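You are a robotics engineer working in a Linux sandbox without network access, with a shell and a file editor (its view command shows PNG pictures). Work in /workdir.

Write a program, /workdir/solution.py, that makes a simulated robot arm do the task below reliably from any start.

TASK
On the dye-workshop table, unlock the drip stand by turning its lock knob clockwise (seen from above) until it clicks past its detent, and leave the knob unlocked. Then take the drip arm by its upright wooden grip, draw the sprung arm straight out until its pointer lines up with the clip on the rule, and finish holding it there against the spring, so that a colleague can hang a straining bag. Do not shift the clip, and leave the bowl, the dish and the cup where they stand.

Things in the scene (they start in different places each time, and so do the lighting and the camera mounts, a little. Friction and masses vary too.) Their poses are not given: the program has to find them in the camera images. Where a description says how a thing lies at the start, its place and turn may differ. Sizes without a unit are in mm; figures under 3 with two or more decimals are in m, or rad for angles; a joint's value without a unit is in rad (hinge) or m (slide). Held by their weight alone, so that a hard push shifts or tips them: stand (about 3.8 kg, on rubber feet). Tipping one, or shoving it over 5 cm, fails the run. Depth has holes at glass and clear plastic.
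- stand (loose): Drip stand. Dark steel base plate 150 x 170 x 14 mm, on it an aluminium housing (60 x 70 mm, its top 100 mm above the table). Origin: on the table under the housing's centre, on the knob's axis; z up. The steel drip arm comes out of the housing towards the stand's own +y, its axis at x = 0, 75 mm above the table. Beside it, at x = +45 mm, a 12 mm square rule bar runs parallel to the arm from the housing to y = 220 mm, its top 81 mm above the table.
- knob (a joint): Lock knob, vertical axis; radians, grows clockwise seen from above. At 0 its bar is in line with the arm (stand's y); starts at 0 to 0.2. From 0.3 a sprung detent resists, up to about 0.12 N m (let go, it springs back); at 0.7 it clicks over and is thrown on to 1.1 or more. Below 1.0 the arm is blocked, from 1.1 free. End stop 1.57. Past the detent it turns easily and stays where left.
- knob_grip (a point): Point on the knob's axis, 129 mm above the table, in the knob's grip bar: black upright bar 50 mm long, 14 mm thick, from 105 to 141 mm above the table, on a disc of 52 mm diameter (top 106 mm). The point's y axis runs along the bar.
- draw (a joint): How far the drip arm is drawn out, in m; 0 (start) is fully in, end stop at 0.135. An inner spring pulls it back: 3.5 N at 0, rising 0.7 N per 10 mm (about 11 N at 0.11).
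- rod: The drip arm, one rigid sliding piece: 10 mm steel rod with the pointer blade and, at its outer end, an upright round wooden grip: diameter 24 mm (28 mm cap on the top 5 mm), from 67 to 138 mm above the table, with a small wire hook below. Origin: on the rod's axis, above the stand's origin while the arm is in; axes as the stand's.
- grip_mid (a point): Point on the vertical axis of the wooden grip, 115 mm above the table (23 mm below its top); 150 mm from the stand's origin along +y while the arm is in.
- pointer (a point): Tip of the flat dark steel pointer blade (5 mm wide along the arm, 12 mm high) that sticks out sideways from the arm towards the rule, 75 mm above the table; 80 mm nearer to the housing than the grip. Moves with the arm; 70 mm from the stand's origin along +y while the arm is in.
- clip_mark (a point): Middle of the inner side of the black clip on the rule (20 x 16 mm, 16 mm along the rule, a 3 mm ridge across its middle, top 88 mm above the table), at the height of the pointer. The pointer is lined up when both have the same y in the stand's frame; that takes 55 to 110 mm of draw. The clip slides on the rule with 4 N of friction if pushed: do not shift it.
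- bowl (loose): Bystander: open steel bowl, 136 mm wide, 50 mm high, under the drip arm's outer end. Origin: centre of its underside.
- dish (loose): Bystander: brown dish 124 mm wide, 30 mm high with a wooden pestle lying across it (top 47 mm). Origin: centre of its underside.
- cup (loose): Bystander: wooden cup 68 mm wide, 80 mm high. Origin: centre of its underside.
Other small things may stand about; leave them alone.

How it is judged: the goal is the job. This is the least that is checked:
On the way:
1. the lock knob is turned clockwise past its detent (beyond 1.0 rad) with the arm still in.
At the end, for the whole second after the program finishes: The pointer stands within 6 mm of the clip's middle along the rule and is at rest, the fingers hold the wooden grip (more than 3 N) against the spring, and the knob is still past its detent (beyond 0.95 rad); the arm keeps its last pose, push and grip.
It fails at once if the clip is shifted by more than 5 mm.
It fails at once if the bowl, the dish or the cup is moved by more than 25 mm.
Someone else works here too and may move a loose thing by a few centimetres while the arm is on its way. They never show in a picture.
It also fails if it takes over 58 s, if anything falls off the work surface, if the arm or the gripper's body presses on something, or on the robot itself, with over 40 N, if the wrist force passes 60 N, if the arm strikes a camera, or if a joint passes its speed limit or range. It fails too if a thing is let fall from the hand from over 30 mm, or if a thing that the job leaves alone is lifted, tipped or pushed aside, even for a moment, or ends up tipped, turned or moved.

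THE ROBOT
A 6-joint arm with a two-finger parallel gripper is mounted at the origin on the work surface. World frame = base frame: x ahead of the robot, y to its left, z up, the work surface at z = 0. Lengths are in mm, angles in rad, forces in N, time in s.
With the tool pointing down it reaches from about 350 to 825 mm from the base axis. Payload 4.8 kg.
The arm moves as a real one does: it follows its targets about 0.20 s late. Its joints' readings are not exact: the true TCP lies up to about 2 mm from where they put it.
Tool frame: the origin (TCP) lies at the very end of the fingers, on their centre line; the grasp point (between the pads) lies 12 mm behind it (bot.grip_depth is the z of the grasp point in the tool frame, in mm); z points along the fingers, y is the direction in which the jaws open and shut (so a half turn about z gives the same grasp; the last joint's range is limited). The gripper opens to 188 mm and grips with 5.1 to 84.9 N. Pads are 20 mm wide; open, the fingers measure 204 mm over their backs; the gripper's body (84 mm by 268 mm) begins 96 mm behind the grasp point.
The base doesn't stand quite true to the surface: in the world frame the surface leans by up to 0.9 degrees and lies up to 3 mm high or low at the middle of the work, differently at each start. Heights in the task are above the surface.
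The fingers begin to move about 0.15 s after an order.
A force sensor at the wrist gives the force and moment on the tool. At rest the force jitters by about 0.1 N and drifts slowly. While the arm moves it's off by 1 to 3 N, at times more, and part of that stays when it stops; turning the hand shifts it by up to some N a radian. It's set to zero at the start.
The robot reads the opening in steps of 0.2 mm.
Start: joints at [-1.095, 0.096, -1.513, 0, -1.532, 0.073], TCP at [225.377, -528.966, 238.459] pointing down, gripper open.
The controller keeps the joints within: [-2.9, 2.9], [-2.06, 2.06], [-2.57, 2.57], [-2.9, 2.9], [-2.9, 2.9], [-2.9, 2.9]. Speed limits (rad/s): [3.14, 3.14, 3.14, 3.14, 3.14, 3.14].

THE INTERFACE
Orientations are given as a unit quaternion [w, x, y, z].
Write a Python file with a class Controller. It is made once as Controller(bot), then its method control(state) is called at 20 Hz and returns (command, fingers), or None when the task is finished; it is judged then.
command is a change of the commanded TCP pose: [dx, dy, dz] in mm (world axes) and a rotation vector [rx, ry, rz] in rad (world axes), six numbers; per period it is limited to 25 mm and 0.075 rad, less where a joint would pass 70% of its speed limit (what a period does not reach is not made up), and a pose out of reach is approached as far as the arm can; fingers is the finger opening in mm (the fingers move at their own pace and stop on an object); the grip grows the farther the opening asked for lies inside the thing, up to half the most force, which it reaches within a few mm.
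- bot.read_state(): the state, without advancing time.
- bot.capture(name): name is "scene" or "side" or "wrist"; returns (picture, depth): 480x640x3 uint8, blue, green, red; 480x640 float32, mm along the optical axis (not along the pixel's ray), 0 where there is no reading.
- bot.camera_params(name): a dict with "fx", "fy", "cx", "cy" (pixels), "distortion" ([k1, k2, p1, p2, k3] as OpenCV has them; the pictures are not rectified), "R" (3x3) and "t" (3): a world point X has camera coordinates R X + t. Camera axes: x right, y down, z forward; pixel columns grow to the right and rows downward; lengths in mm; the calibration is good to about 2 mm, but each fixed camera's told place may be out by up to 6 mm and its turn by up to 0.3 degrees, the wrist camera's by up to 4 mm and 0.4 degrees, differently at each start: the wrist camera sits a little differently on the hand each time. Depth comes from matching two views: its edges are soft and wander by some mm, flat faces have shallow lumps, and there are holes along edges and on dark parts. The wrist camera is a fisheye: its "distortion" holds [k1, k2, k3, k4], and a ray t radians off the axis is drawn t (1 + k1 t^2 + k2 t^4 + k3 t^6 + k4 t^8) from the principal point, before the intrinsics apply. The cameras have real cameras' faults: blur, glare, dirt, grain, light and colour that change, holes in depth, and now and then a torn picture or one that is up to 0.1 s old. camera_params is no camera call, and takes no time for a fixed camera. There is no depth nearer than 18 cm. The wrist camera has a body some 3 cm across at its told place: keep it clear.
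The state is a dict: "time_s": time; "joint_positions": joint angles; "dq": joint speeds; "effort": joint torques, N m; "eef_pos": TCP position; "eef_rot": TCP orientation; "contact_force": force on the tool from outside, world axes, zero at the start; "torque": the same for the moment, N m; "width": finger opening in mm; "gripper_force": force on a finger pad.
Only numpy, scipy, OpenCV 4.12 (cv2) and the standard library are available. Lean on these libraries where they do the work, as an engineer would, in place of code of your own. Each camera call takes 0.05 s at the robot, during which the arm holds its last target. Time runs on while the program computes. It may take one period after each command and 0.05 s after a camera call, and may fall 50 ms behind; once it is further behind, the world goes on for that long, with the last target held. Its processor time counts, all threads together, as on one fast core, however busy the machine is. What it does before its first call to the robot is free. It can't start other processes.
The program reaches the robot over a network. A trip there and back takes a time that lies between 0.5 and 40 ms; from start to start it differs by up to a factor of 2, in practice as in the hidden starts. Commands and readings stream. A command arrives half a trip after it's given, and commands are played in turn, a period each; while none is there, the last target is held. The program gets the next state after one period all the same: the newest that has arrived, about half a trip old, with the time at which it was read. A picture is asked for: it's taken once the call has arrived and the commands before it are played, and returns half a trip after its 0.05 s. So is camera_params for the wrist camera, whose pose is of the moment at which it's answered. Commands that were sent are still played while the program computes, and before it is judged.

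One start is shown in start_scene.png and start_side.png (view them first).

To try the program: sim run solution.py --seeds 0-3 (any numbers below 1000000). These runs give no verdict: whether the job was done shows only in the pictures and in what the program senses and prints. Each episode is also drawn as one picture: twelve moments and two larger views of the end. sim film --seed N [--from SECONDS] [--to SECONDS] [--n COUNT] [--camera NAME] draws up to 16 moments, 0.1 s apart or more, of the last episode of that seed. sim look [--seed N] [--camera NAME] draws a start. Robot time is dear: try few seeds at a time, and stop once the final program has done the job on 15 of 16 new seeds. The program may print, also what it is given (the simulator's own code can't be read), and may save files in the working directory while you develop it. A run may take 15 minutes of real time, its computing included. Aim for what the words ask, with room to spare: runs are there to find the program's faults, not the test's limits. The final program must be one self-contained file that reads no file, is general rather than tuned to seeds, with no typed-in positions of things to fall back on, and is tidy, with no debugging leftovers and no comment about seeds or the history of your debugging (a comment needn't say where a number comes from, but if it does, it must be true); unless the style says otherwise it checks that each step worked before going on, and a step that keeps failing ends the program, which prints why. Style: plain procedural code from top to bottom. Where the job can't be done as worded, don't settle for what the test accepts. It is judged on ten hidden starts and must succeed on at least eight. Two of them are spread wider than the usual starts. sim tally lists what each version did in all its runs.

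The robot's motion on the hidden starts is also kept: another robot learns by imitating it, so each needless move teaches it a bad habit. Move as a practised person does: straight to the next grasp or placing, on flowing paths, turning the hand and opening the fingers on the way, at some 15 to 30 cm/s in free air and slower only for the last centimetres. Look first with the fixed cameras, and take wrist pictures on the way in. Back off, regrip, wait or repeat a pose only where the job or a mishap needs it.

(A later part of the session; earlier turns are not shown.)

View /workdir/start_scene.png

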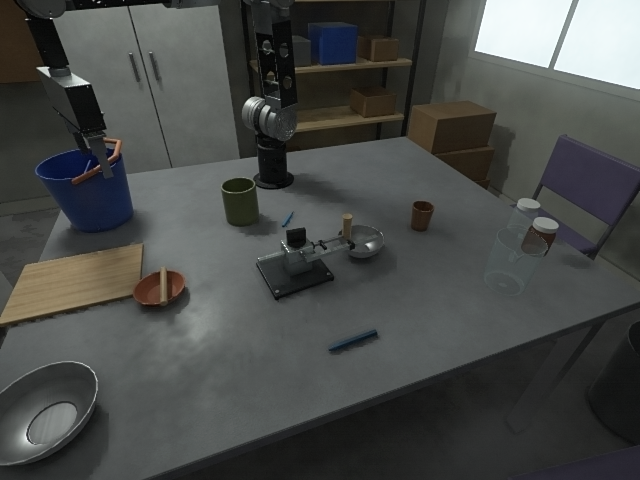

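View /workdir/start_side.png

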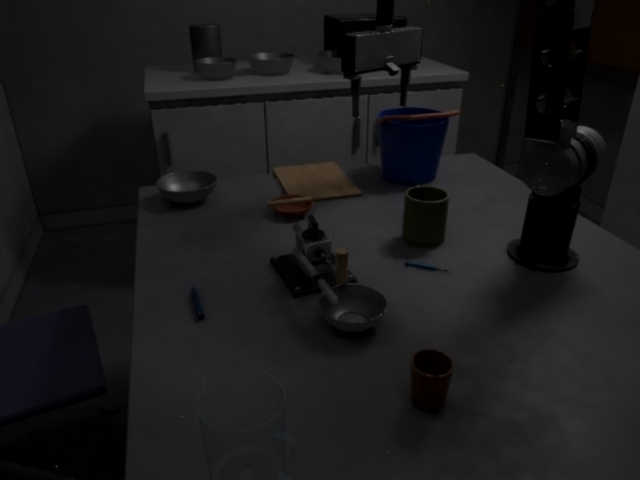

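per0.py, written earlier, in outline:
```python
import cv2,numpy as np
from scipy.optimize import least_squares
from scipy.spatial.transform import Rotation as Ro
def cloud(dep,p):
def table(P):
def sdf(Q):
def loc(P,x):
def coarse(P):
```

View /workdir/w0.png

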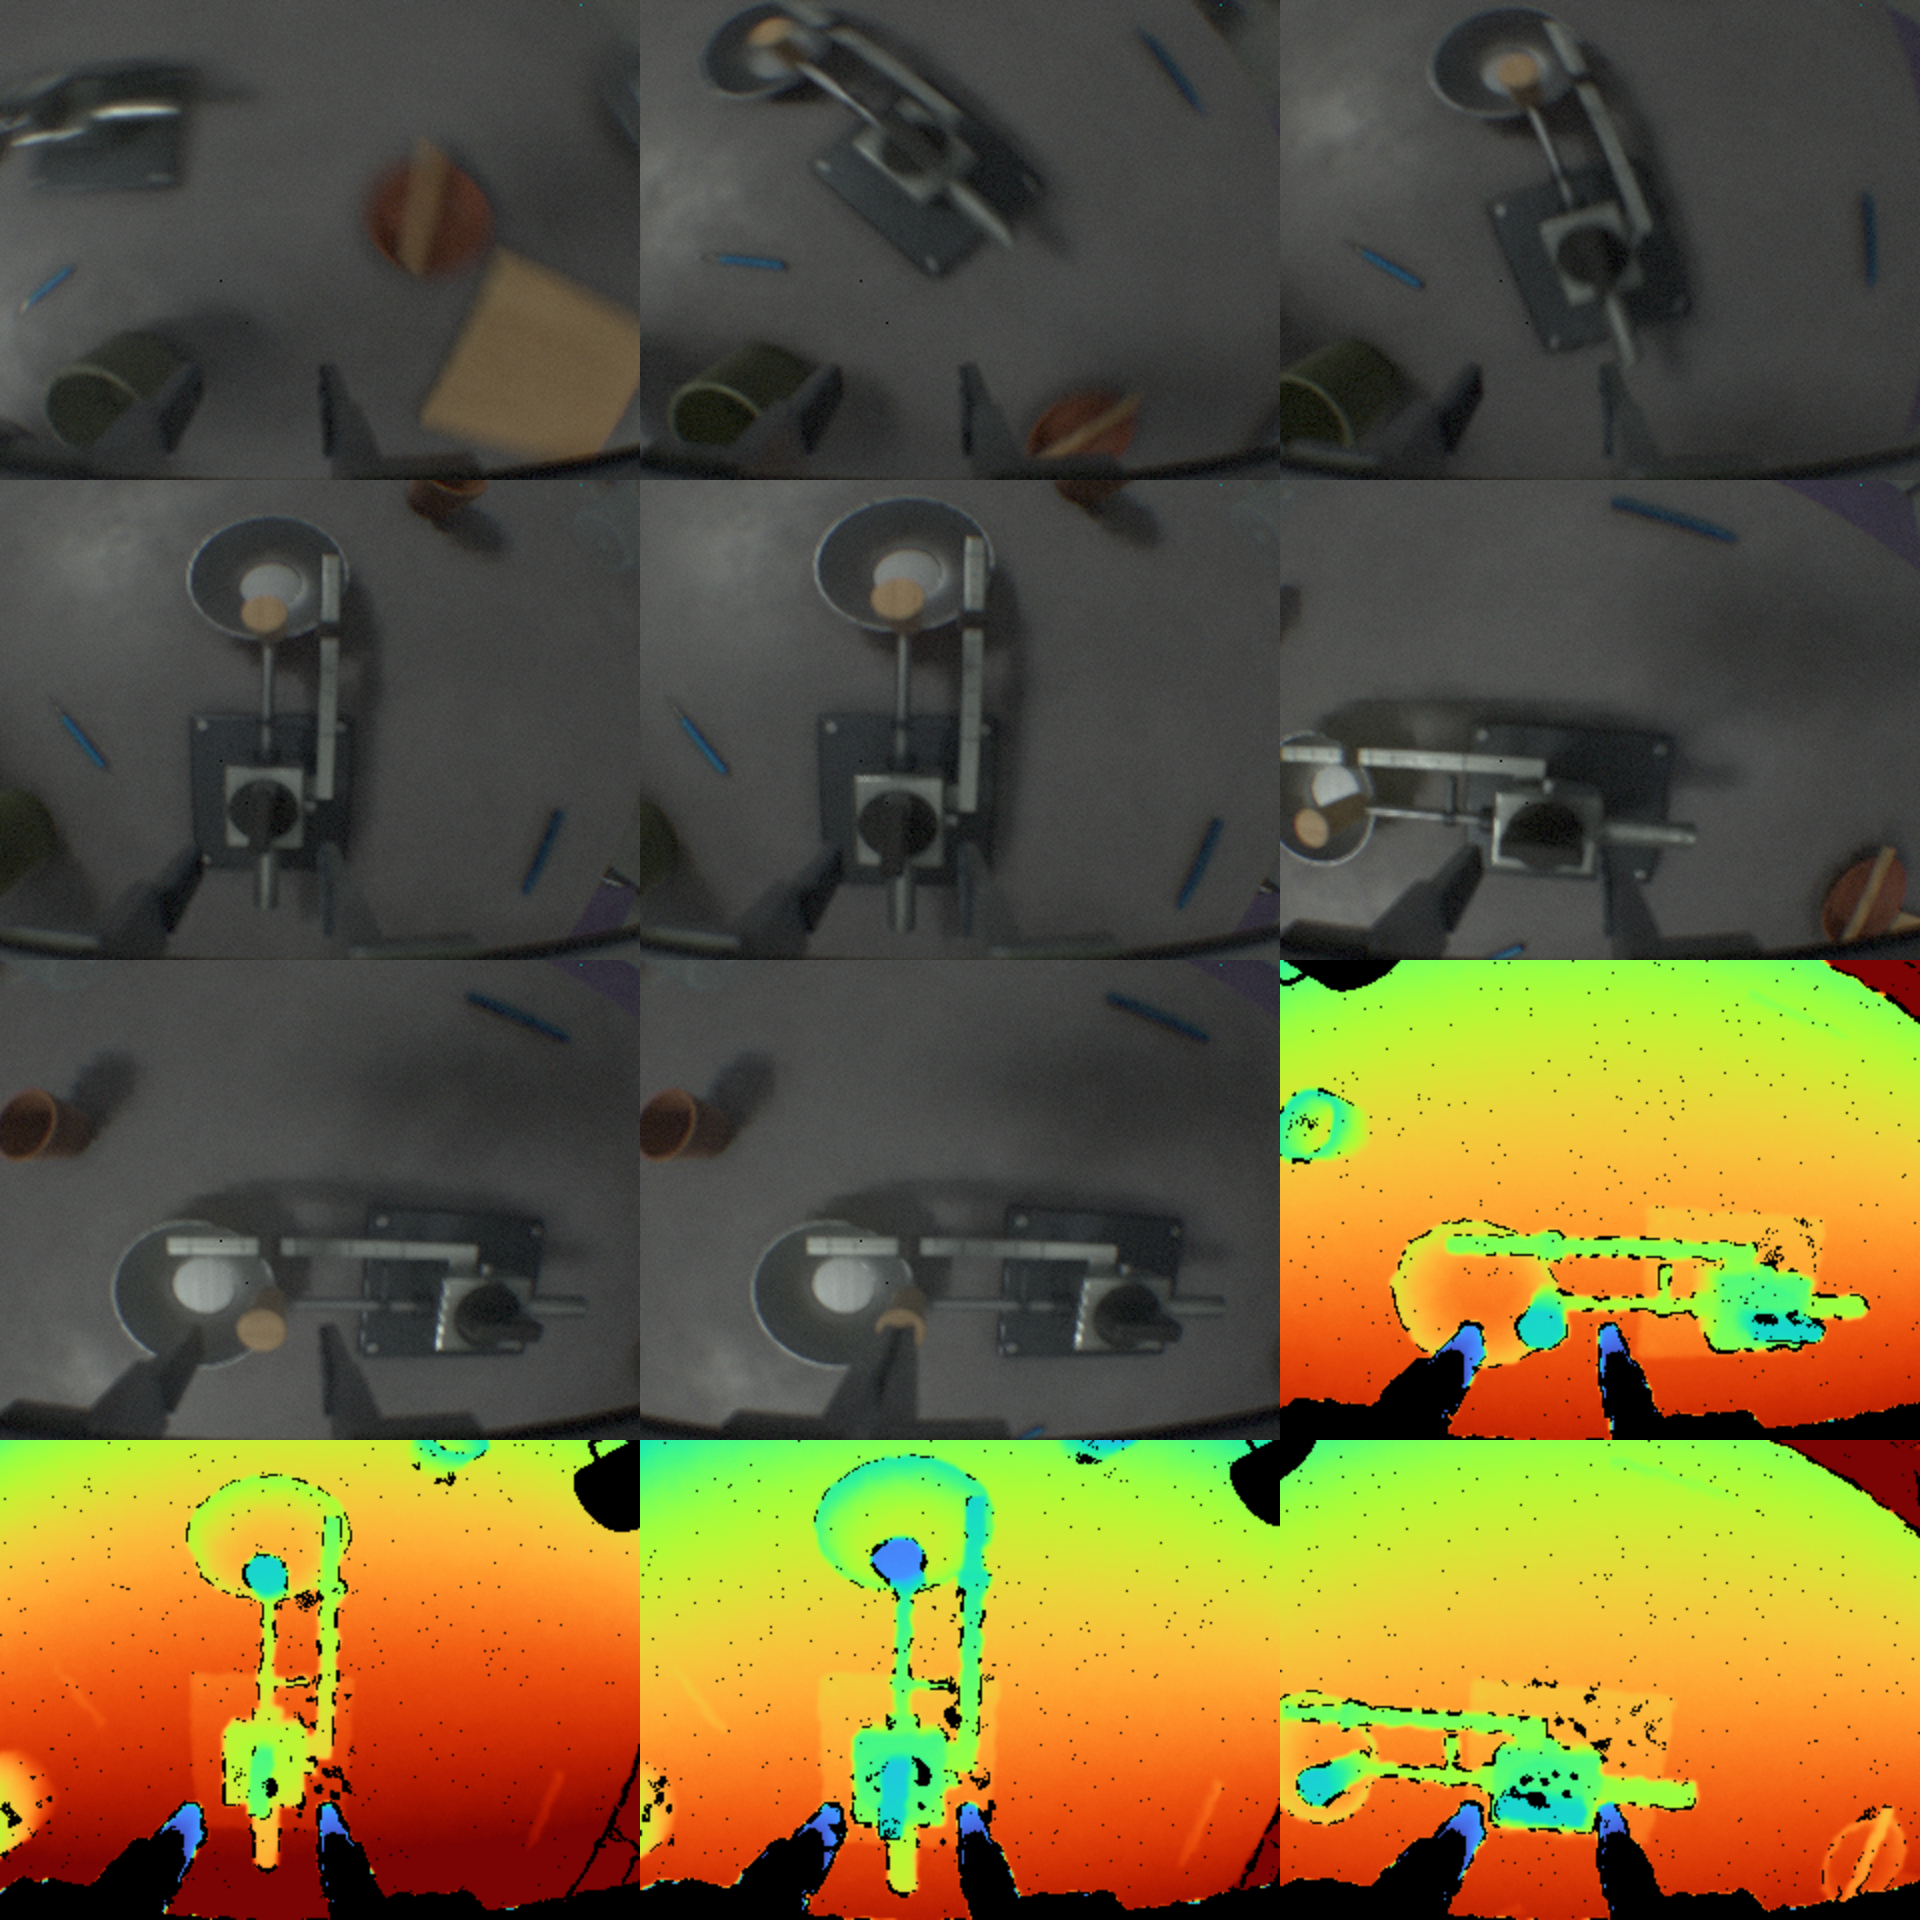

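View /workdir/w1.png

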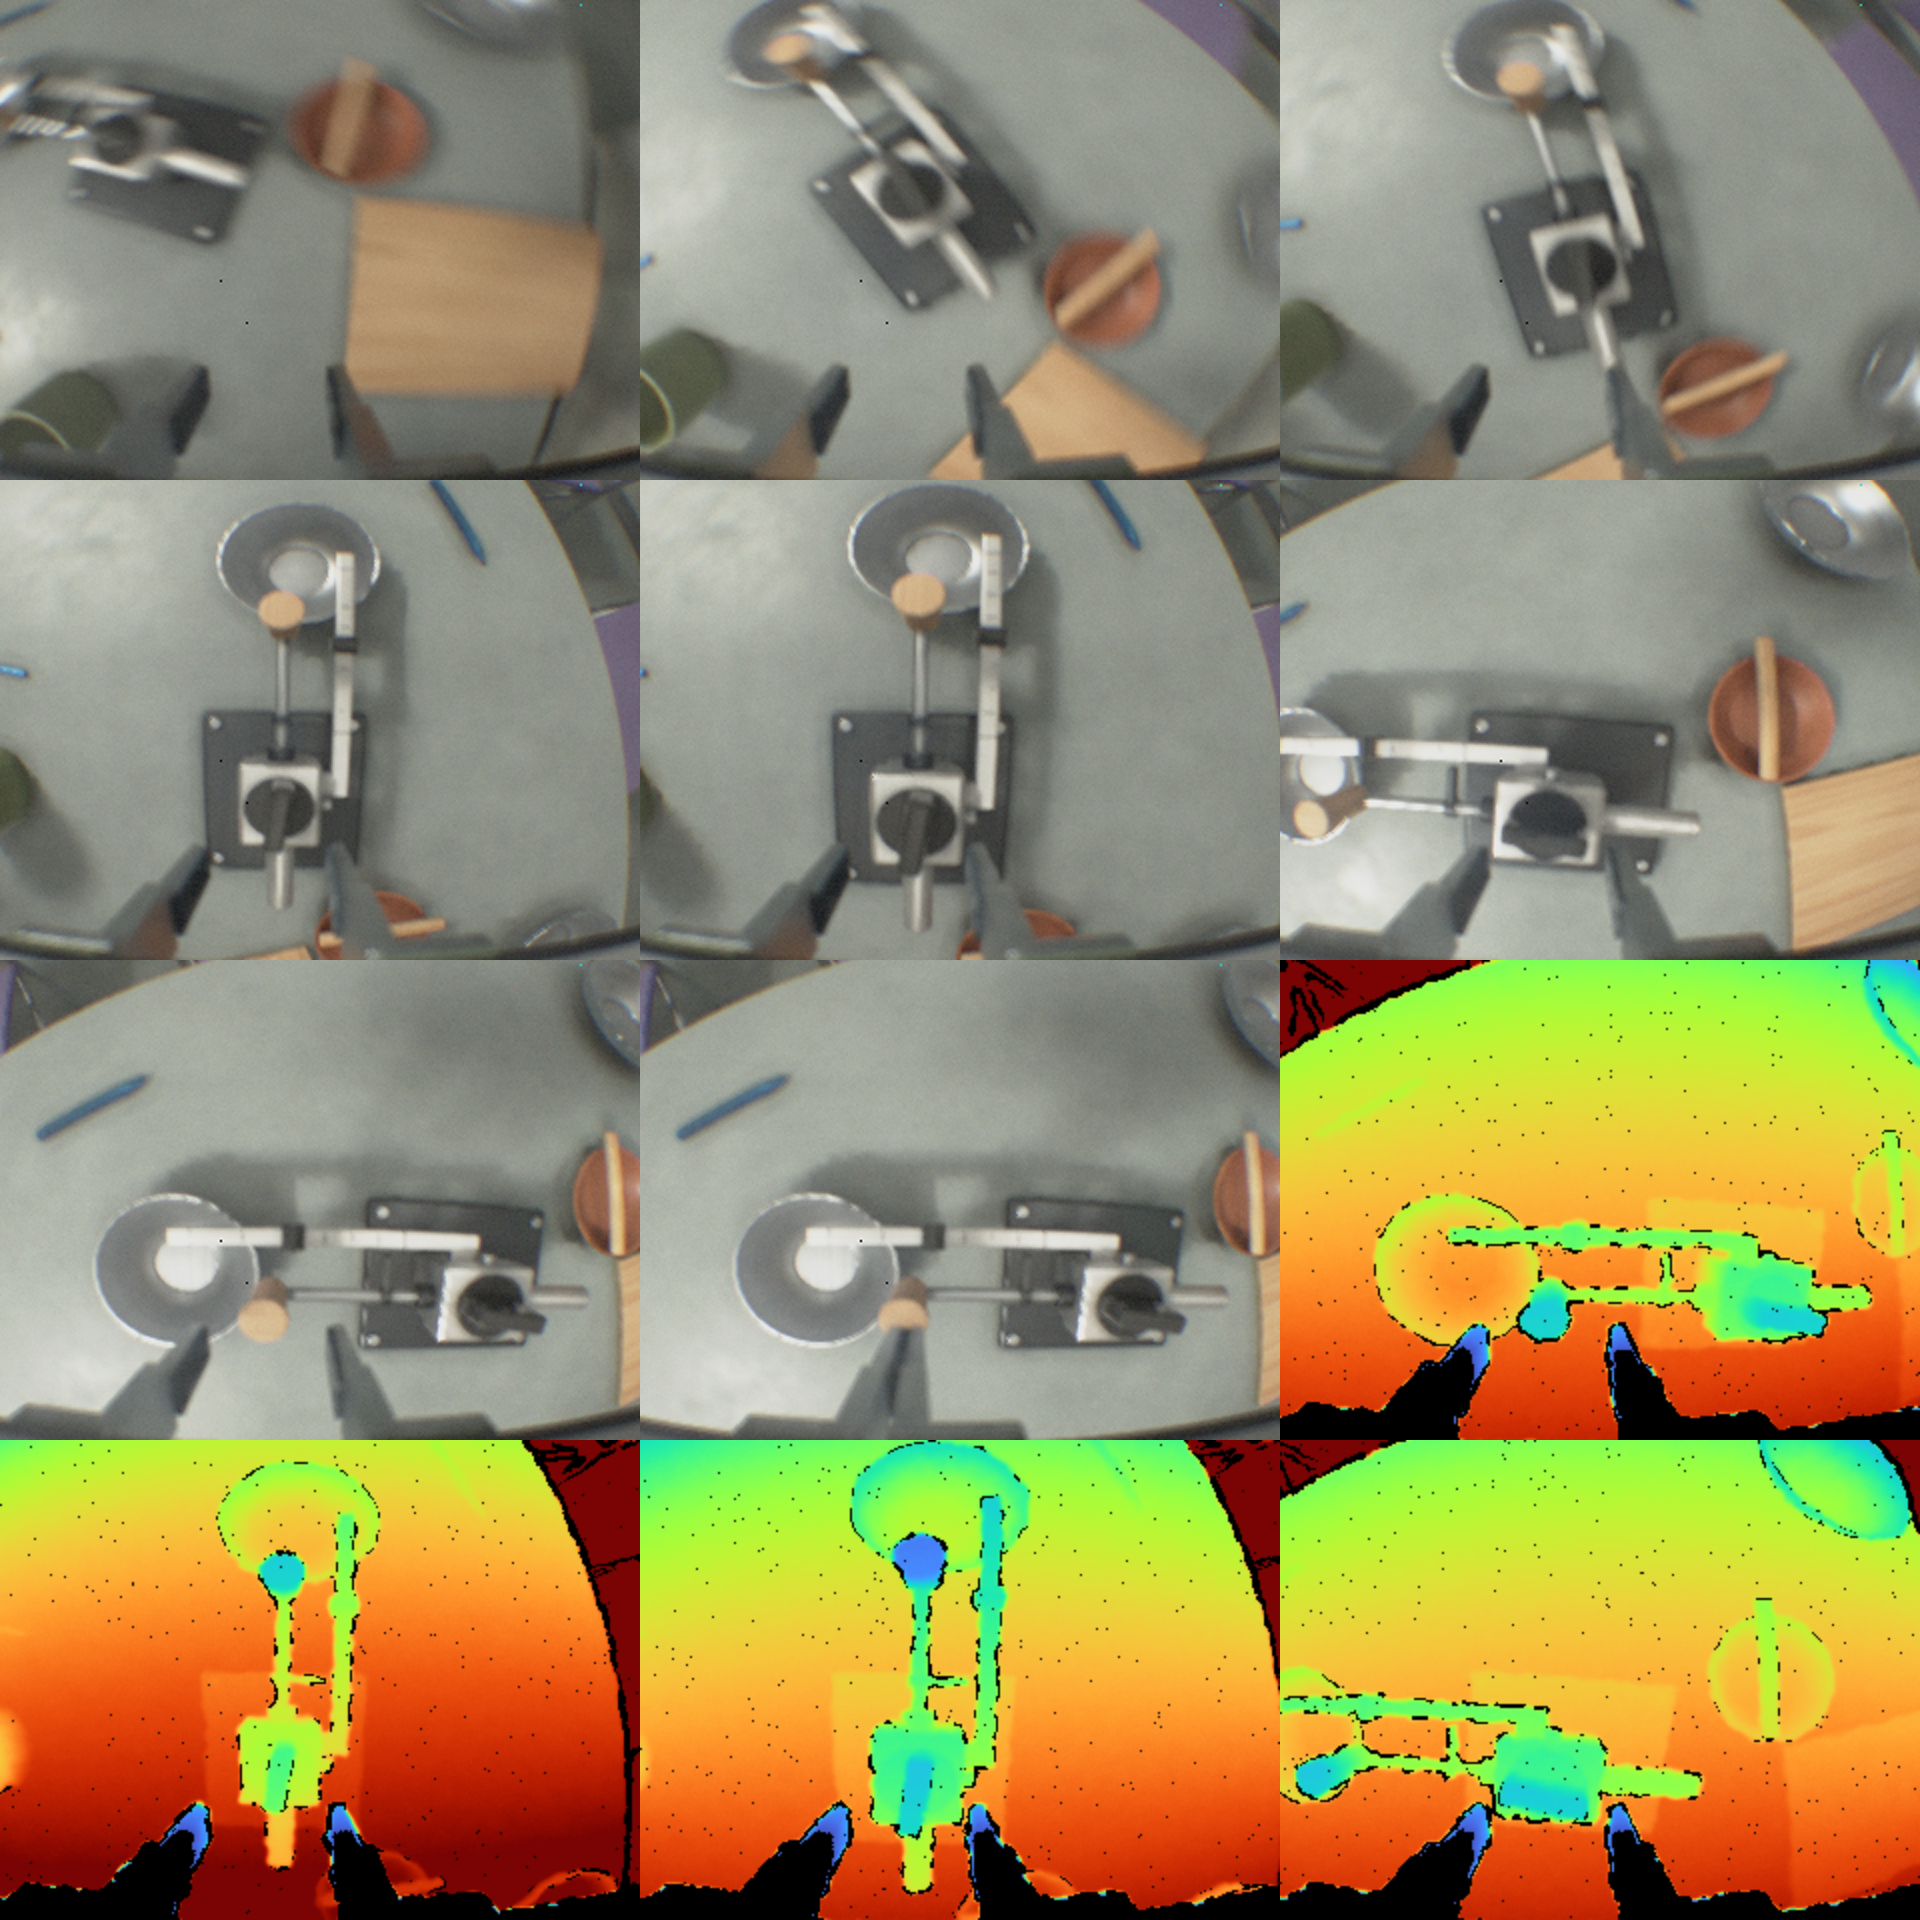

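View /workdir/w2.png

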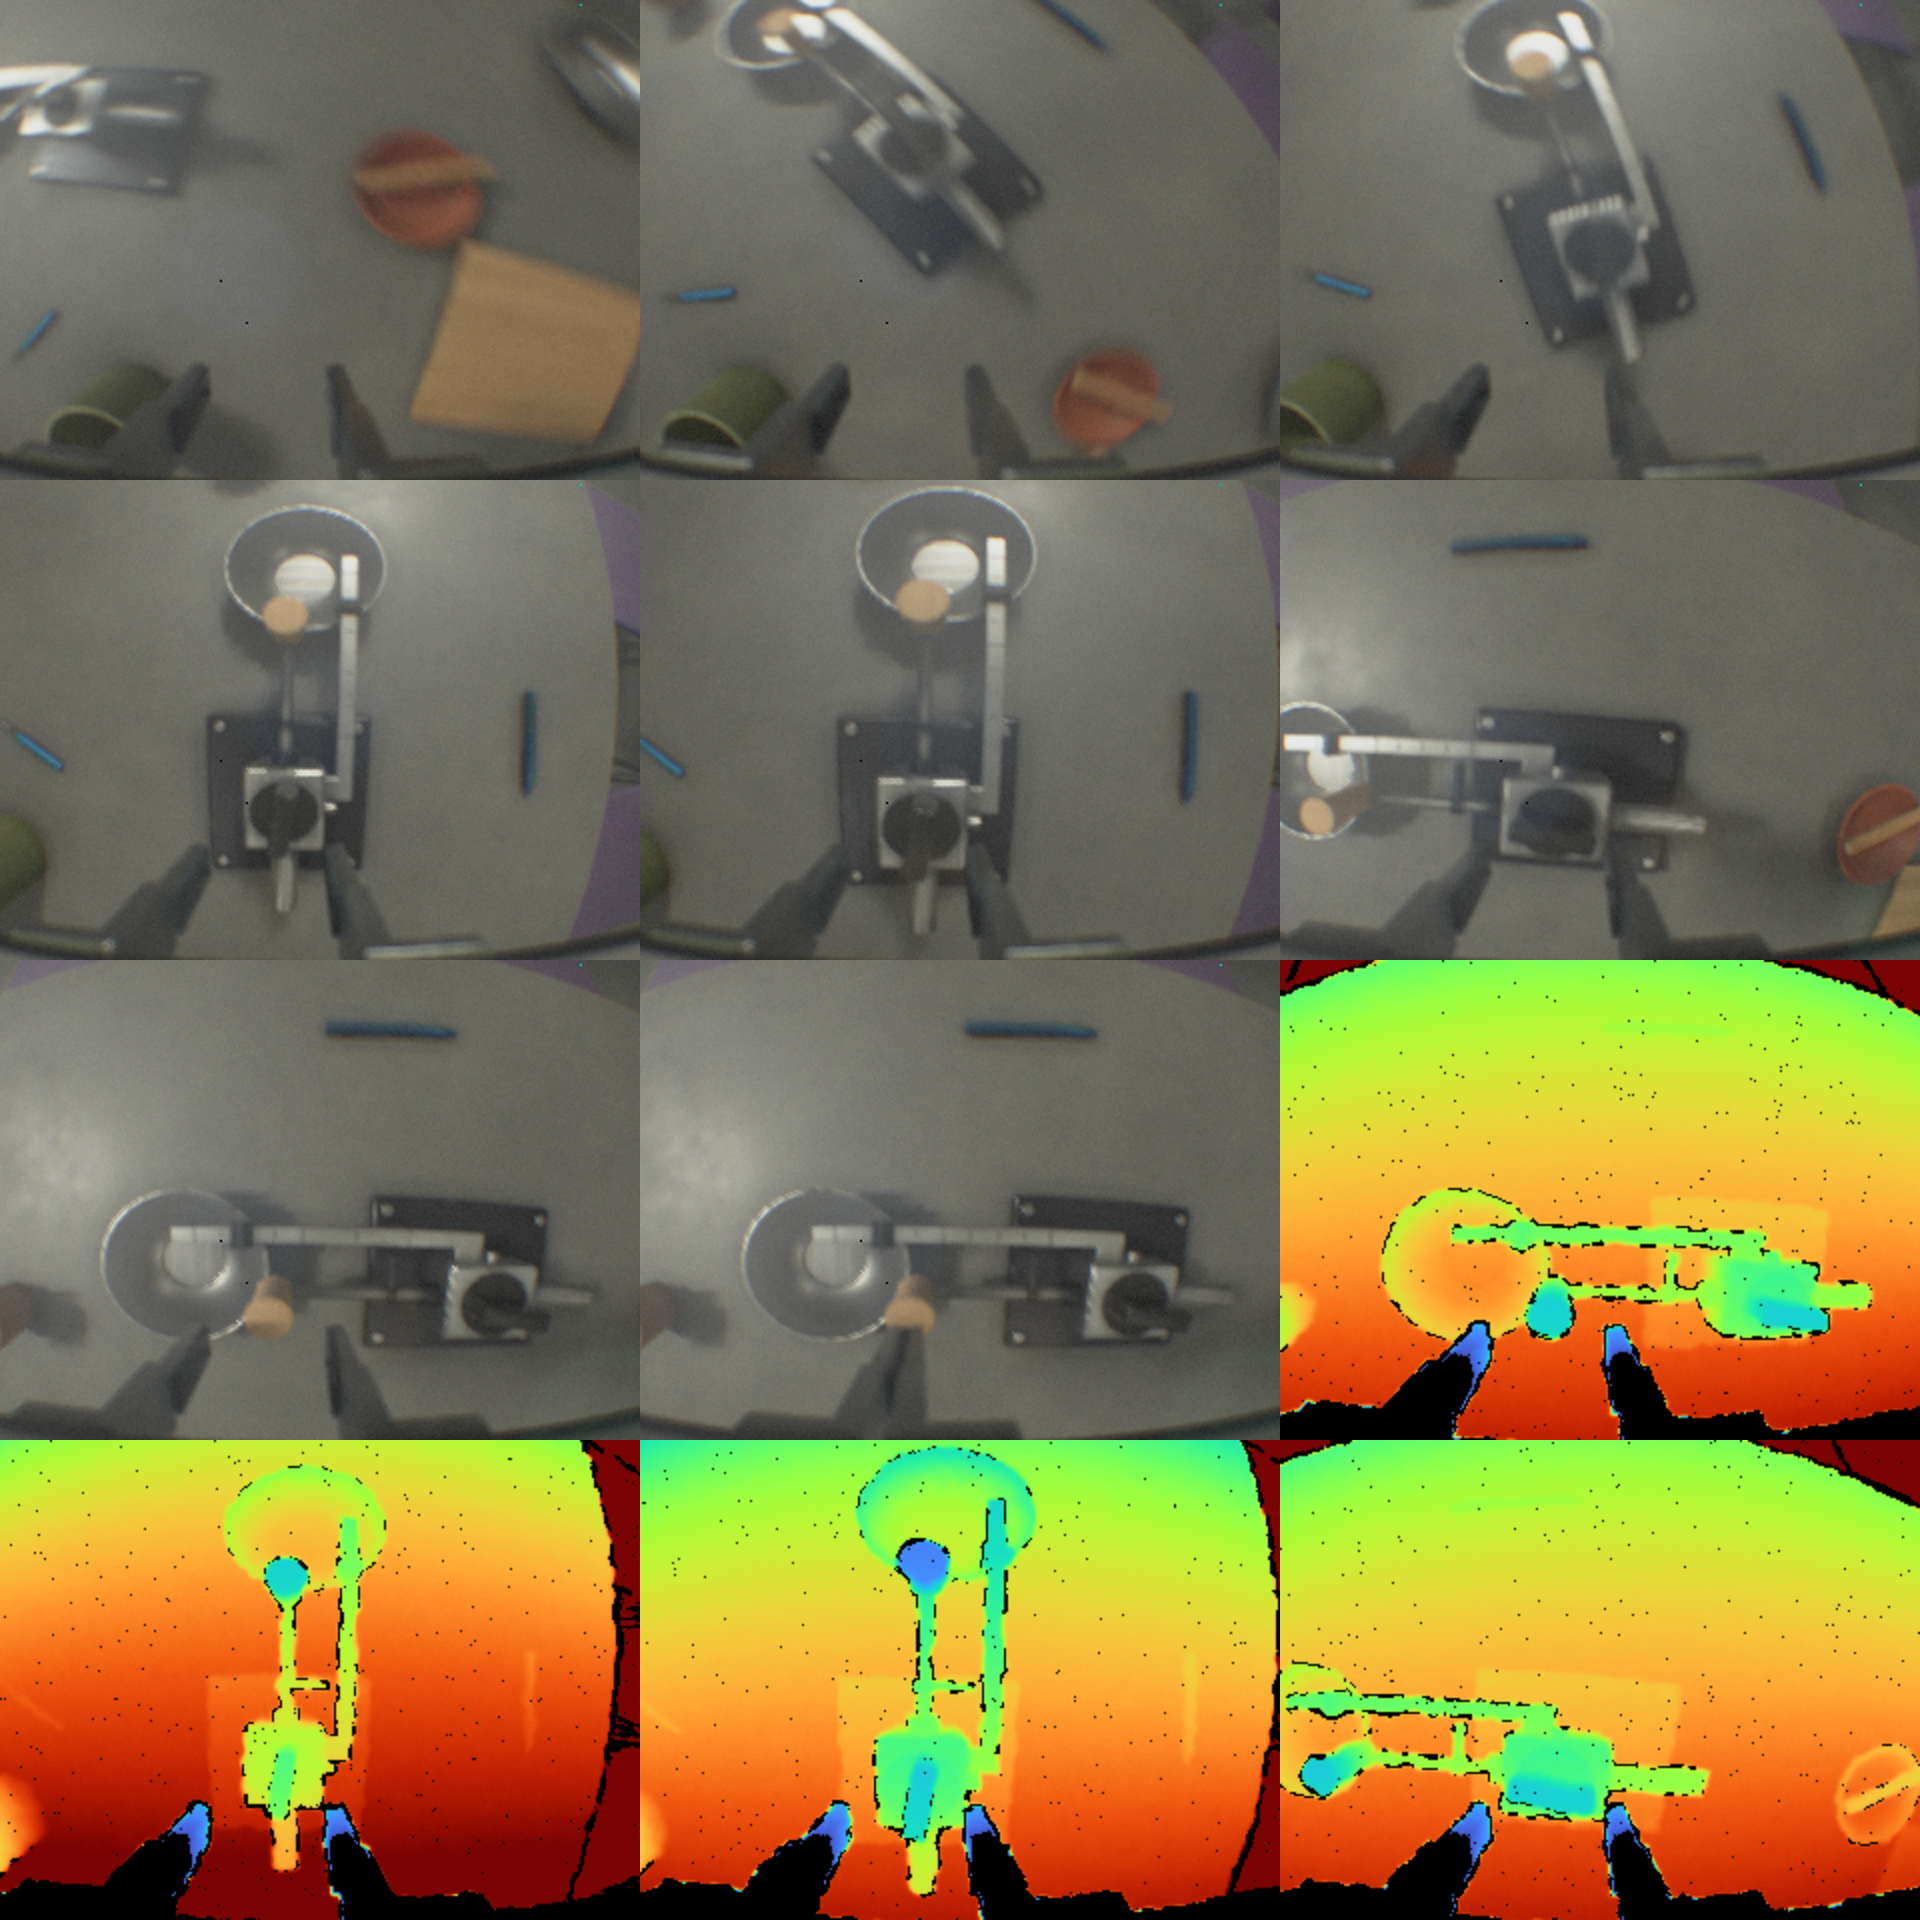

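```bash
cd /workdir; cat > v4.py <<'E'
import pickle,glob,cv2,numpy as np,time
from per0 import *
np.set_printoptions(suppress=True,precision=3,linewidth=200)
def rays(p):
    v,u=np.mgrid[:480,:640];a=(u-p['cx'])/p['fx'];b=(v-p['cy'])/p['fy'];r=np.hypot(a,b)+1e-9
    t=np.linspace(0,1.45,300);k=p['distortion'];th=np.interp(r,t*(1+k[0]*t**2+k[1]*t**4+k[2]*t**6+k[3]*t**8),t)
    return np.dstack([a/r*np.tan(th),b/r*np.tan(th),np.ones_like(a)])
ims=[];tops=[]
for k,f in enumerate(sorted(glob.glob('data/f*.pkl'))):
    log,pics,x0,pl=pickle.load(open(f,'rb'));print(f,x0,pl)
    im2=np.zeros((600,1900,3),'u1');tp=[]
    for tag,n,(im,dep),p,a,b,c in pics:
        if n!='wrist':continue
        X=(rays(p)*dep[...,None])[dep>0];P=(X-p['t'])@p['R']
        Rt=Ro.from_quat(c['eef_rot'],scalar_first=True).as_matrix();T=(P-c['eef_pos'])@Rt
        F=T[(abs(T[:,0])<30)&(abs(T[:,1])<70)&(T[:,2]<12)&(T[:,2]>-50)]
        s=''
        if tag!='shut':
            for sg in(-1,1):
                G=F[(F[:,1]*sg>0)&(F[:,2]<3)&(F[:,2]>-25)];s+=str(np.median(G,0).round(1))+str(len(G))
            for q in F:
                cv2.circle(im2,(int(500+q[1]*8),int(400+q[2]*8)),1,(255,255,255));cv2.circle(im2,(int(1400+q[0]*8),int(400+q[2]*8)),1,(0,255,0) if q[1]>0 else (0,0,255))
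        Q=P[(np.hypot(*(P[:,:2]-x0[:2]).T)<300)];cc=table(Q)
        Q=Q.copy();Q[:,2]-=Q[:,:2]@cc[:2]+cc[2]
        x=fit(Q,x0);print(tag,x,cc[:2],(x[:2]@cc[:2]+cc[2]).round(1),s)
        if tag in('h200','h160','turned','grip'):
            L=loc(Q,x);L=L[(abs(L[:,0])<80)&(abs(L[:,1]-60)<190)&(L[:,2]<160)];L=L[np.argsort(L[:,2])]
            t=np.zeros((320+300,760,3),'u1');col=cv2.applyColorMap(np.clip(L[:,2]*255/150,0,255).astype('u1')[:,None],cv2.COLORMAP_TURBO)[:,0]
            for i in(0,1):
              for j in(0,1):
                t[((L[:,0]+80)*2).astype(int)+i,((L[:,1]+130)*2).astype(int).clip(0,758)+j]=col
                t[(615-L[:,2]*2).astype(int).clip(0,618)+i,((L[:,1]+130)*2).astype(int).clip(0,758)+j]=col
            for bx in BOX:cv2.rectangle(t,(int((bx[1]-bx[4]+130)*2),int((bx[0]-bx[3]+80)*2)),(int((bx[1]+bx[4]+130)*2),int((bx[0]+bx[3]+80)*2)),(255,255,255))
            cv2.circle(t,(560,160),28,(255,255,255));tp.append(t)
    ims.append(im2);tops.append(np.hstack([tp[0],tp[3]]))
cv2.imwrite('a.png',np.vstack(ims));cv2.imwrite('b.png',np.vstack(tops))
E
python3 v4.py
```

View /workdir/a.png

View /workdir/b.png

```text
data/f510.pkl [510.189 -25.366  -3.49    0.281] [-0.014  0.001  8.846]
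mov [487.268   8.48    0.606   0.348] [-0.019  0.003] 0.0 [  4.5 -34.2 -15.2]100[  4.8  32.3 -13.8]66
mov [497.629  -4.428   0.732   0.34 ] [-0.02  0.  ] -0.4 [  3.9 -34.9 -14.8]124[  6.8  30.1 -15. ]68
mov [502.009 -13.744   0.701   0.315] [-0.02  -0.001] -0.1 [  4.3 -34.8 -15.3]122[  6.5  29.9 -15.2]75
h200 [500.504 -27.818   0.753   0.25 ] [-0.019 -0.001] 0.7 [  3.8 -34.8 -15.7]131[  6.4  29.9 -17.5]72
h160 [500.387 -27.85    0.71    0.253] [-0.02  -0.001] 0.9 [  5.1 -35.6 -16.6]96[  7.2  30.4 -14.9]70
turned [499.482 -21.402   0.799   0.252] [-0.02   0.002] 0.9 [  3.3 -34.9 -16.2]135[  6.9  29.8 -15. ]75
grip [498.62  -23.254   0.559   0.259] [-0.021  0.   ] 0.7 [  2.5 -34.9 -16.5]145[  6.6  29.6 -16.3]75
shut [498.481 -23.281   0.558   0.258] [-0.021  0.   ] 0.7 
data/f549.pkl [ 549.224 -268.539   -2.262   -0.328] [-0.007  0.011 15.686]
mov [ 549.138 -242.638    0.029   -0.265] [-0.008  0.019] 2.0 [  3.1 -31.5 -17.3]118[  6.2  34.6 -15.8]76
mov [ 554.48  -253.526    0.014   -0.275] [-0.01   0.016] 2.5 [  3.3 -31.2 -16.8]120[  6.3  34.2 -16.4]61
mov [ 554.718 -260.767   -0.122   -0.304] [-0.01   0.014] 2.8 [  3.2 -31.2 -15.6]108[  4.7  34.4 -15.5]65
h200 [ 549.979 -268.741   -0.075   -0.352] [-0.01   0.013] 3.6 [  3.9 -31.1 -16.9]107[  6.   34.8 -15.5]72
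h160 [ 550.049 -268.912   -0.033   -0.354] [-0.01   0.013] 3.5 [  2.6 -31.2 -16.9]120[  6.4  34.1 -16.2]72
turned [ 548.485 -265.285   -0.035   -0.355] [-0.005  0.017] 3.6 [  3.  -31.  -16.2]111[  5.2  34.4 -15.7]76
grip [ 546.484 -265.554   -0.136   -0.352] [-0.006  0.017] 2.8 [  4.2 -31.5 -16.4]108[  6.3  34.3 -15.8]63
shut [ 546.587 -265.638   -0.107   -0.352] [-0.005  0.016] 2.8 
data/f569.pkl [569.708 -74.741  -2.889  -0.012] [ 0.002  0.015 -3.414]
mov [562.597 -43.684   0.368   0.064] [-0.     0.011] -3.0 [  2.8 -31.6 -15.1]114[  5.1  33.6 -15.3]78
mov [573.317 -55.469   0.588   0.054] [-0.     0.012] -3.0 [  3.5 -31.4 -15.9]117[  5.1  33.1 -14.6]67
mov [577.034 -64.079   0.608   0.027] [-0.     0.012] -2.7 [  2.8 -31.2 -15.2]129[  5.   33.7 -14.5]82
h200 [572.259 -78.442   0.57   -0.036] [0.001 0.013] -1.9 [  2.9 -31.1 -15.7]127[  5.   33.5 -15.1]87
h160 [572.343 -78.293   0.51   -0.038] [0.    0.013] -1.8 [  4.1 -31.4 -15.1]132[  5.2  32.8 -15.3]88
turned [568.57  -74.457   0.552  -0.036] [-0.003  0.009] -1.8 [  3.3 -31.5 -15.3]130[  5.1  33.5 -14.9]87
grip [566.203 -75.701   0.52   -0.035] [-0.003  0.009] -1.4 [  3.6 -30.9 -15.2]133[  5.   33.6 -16.2]78
shut [566.162 -76.219   0.571  -0.035] [-0.003  0.008] -1.3
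```

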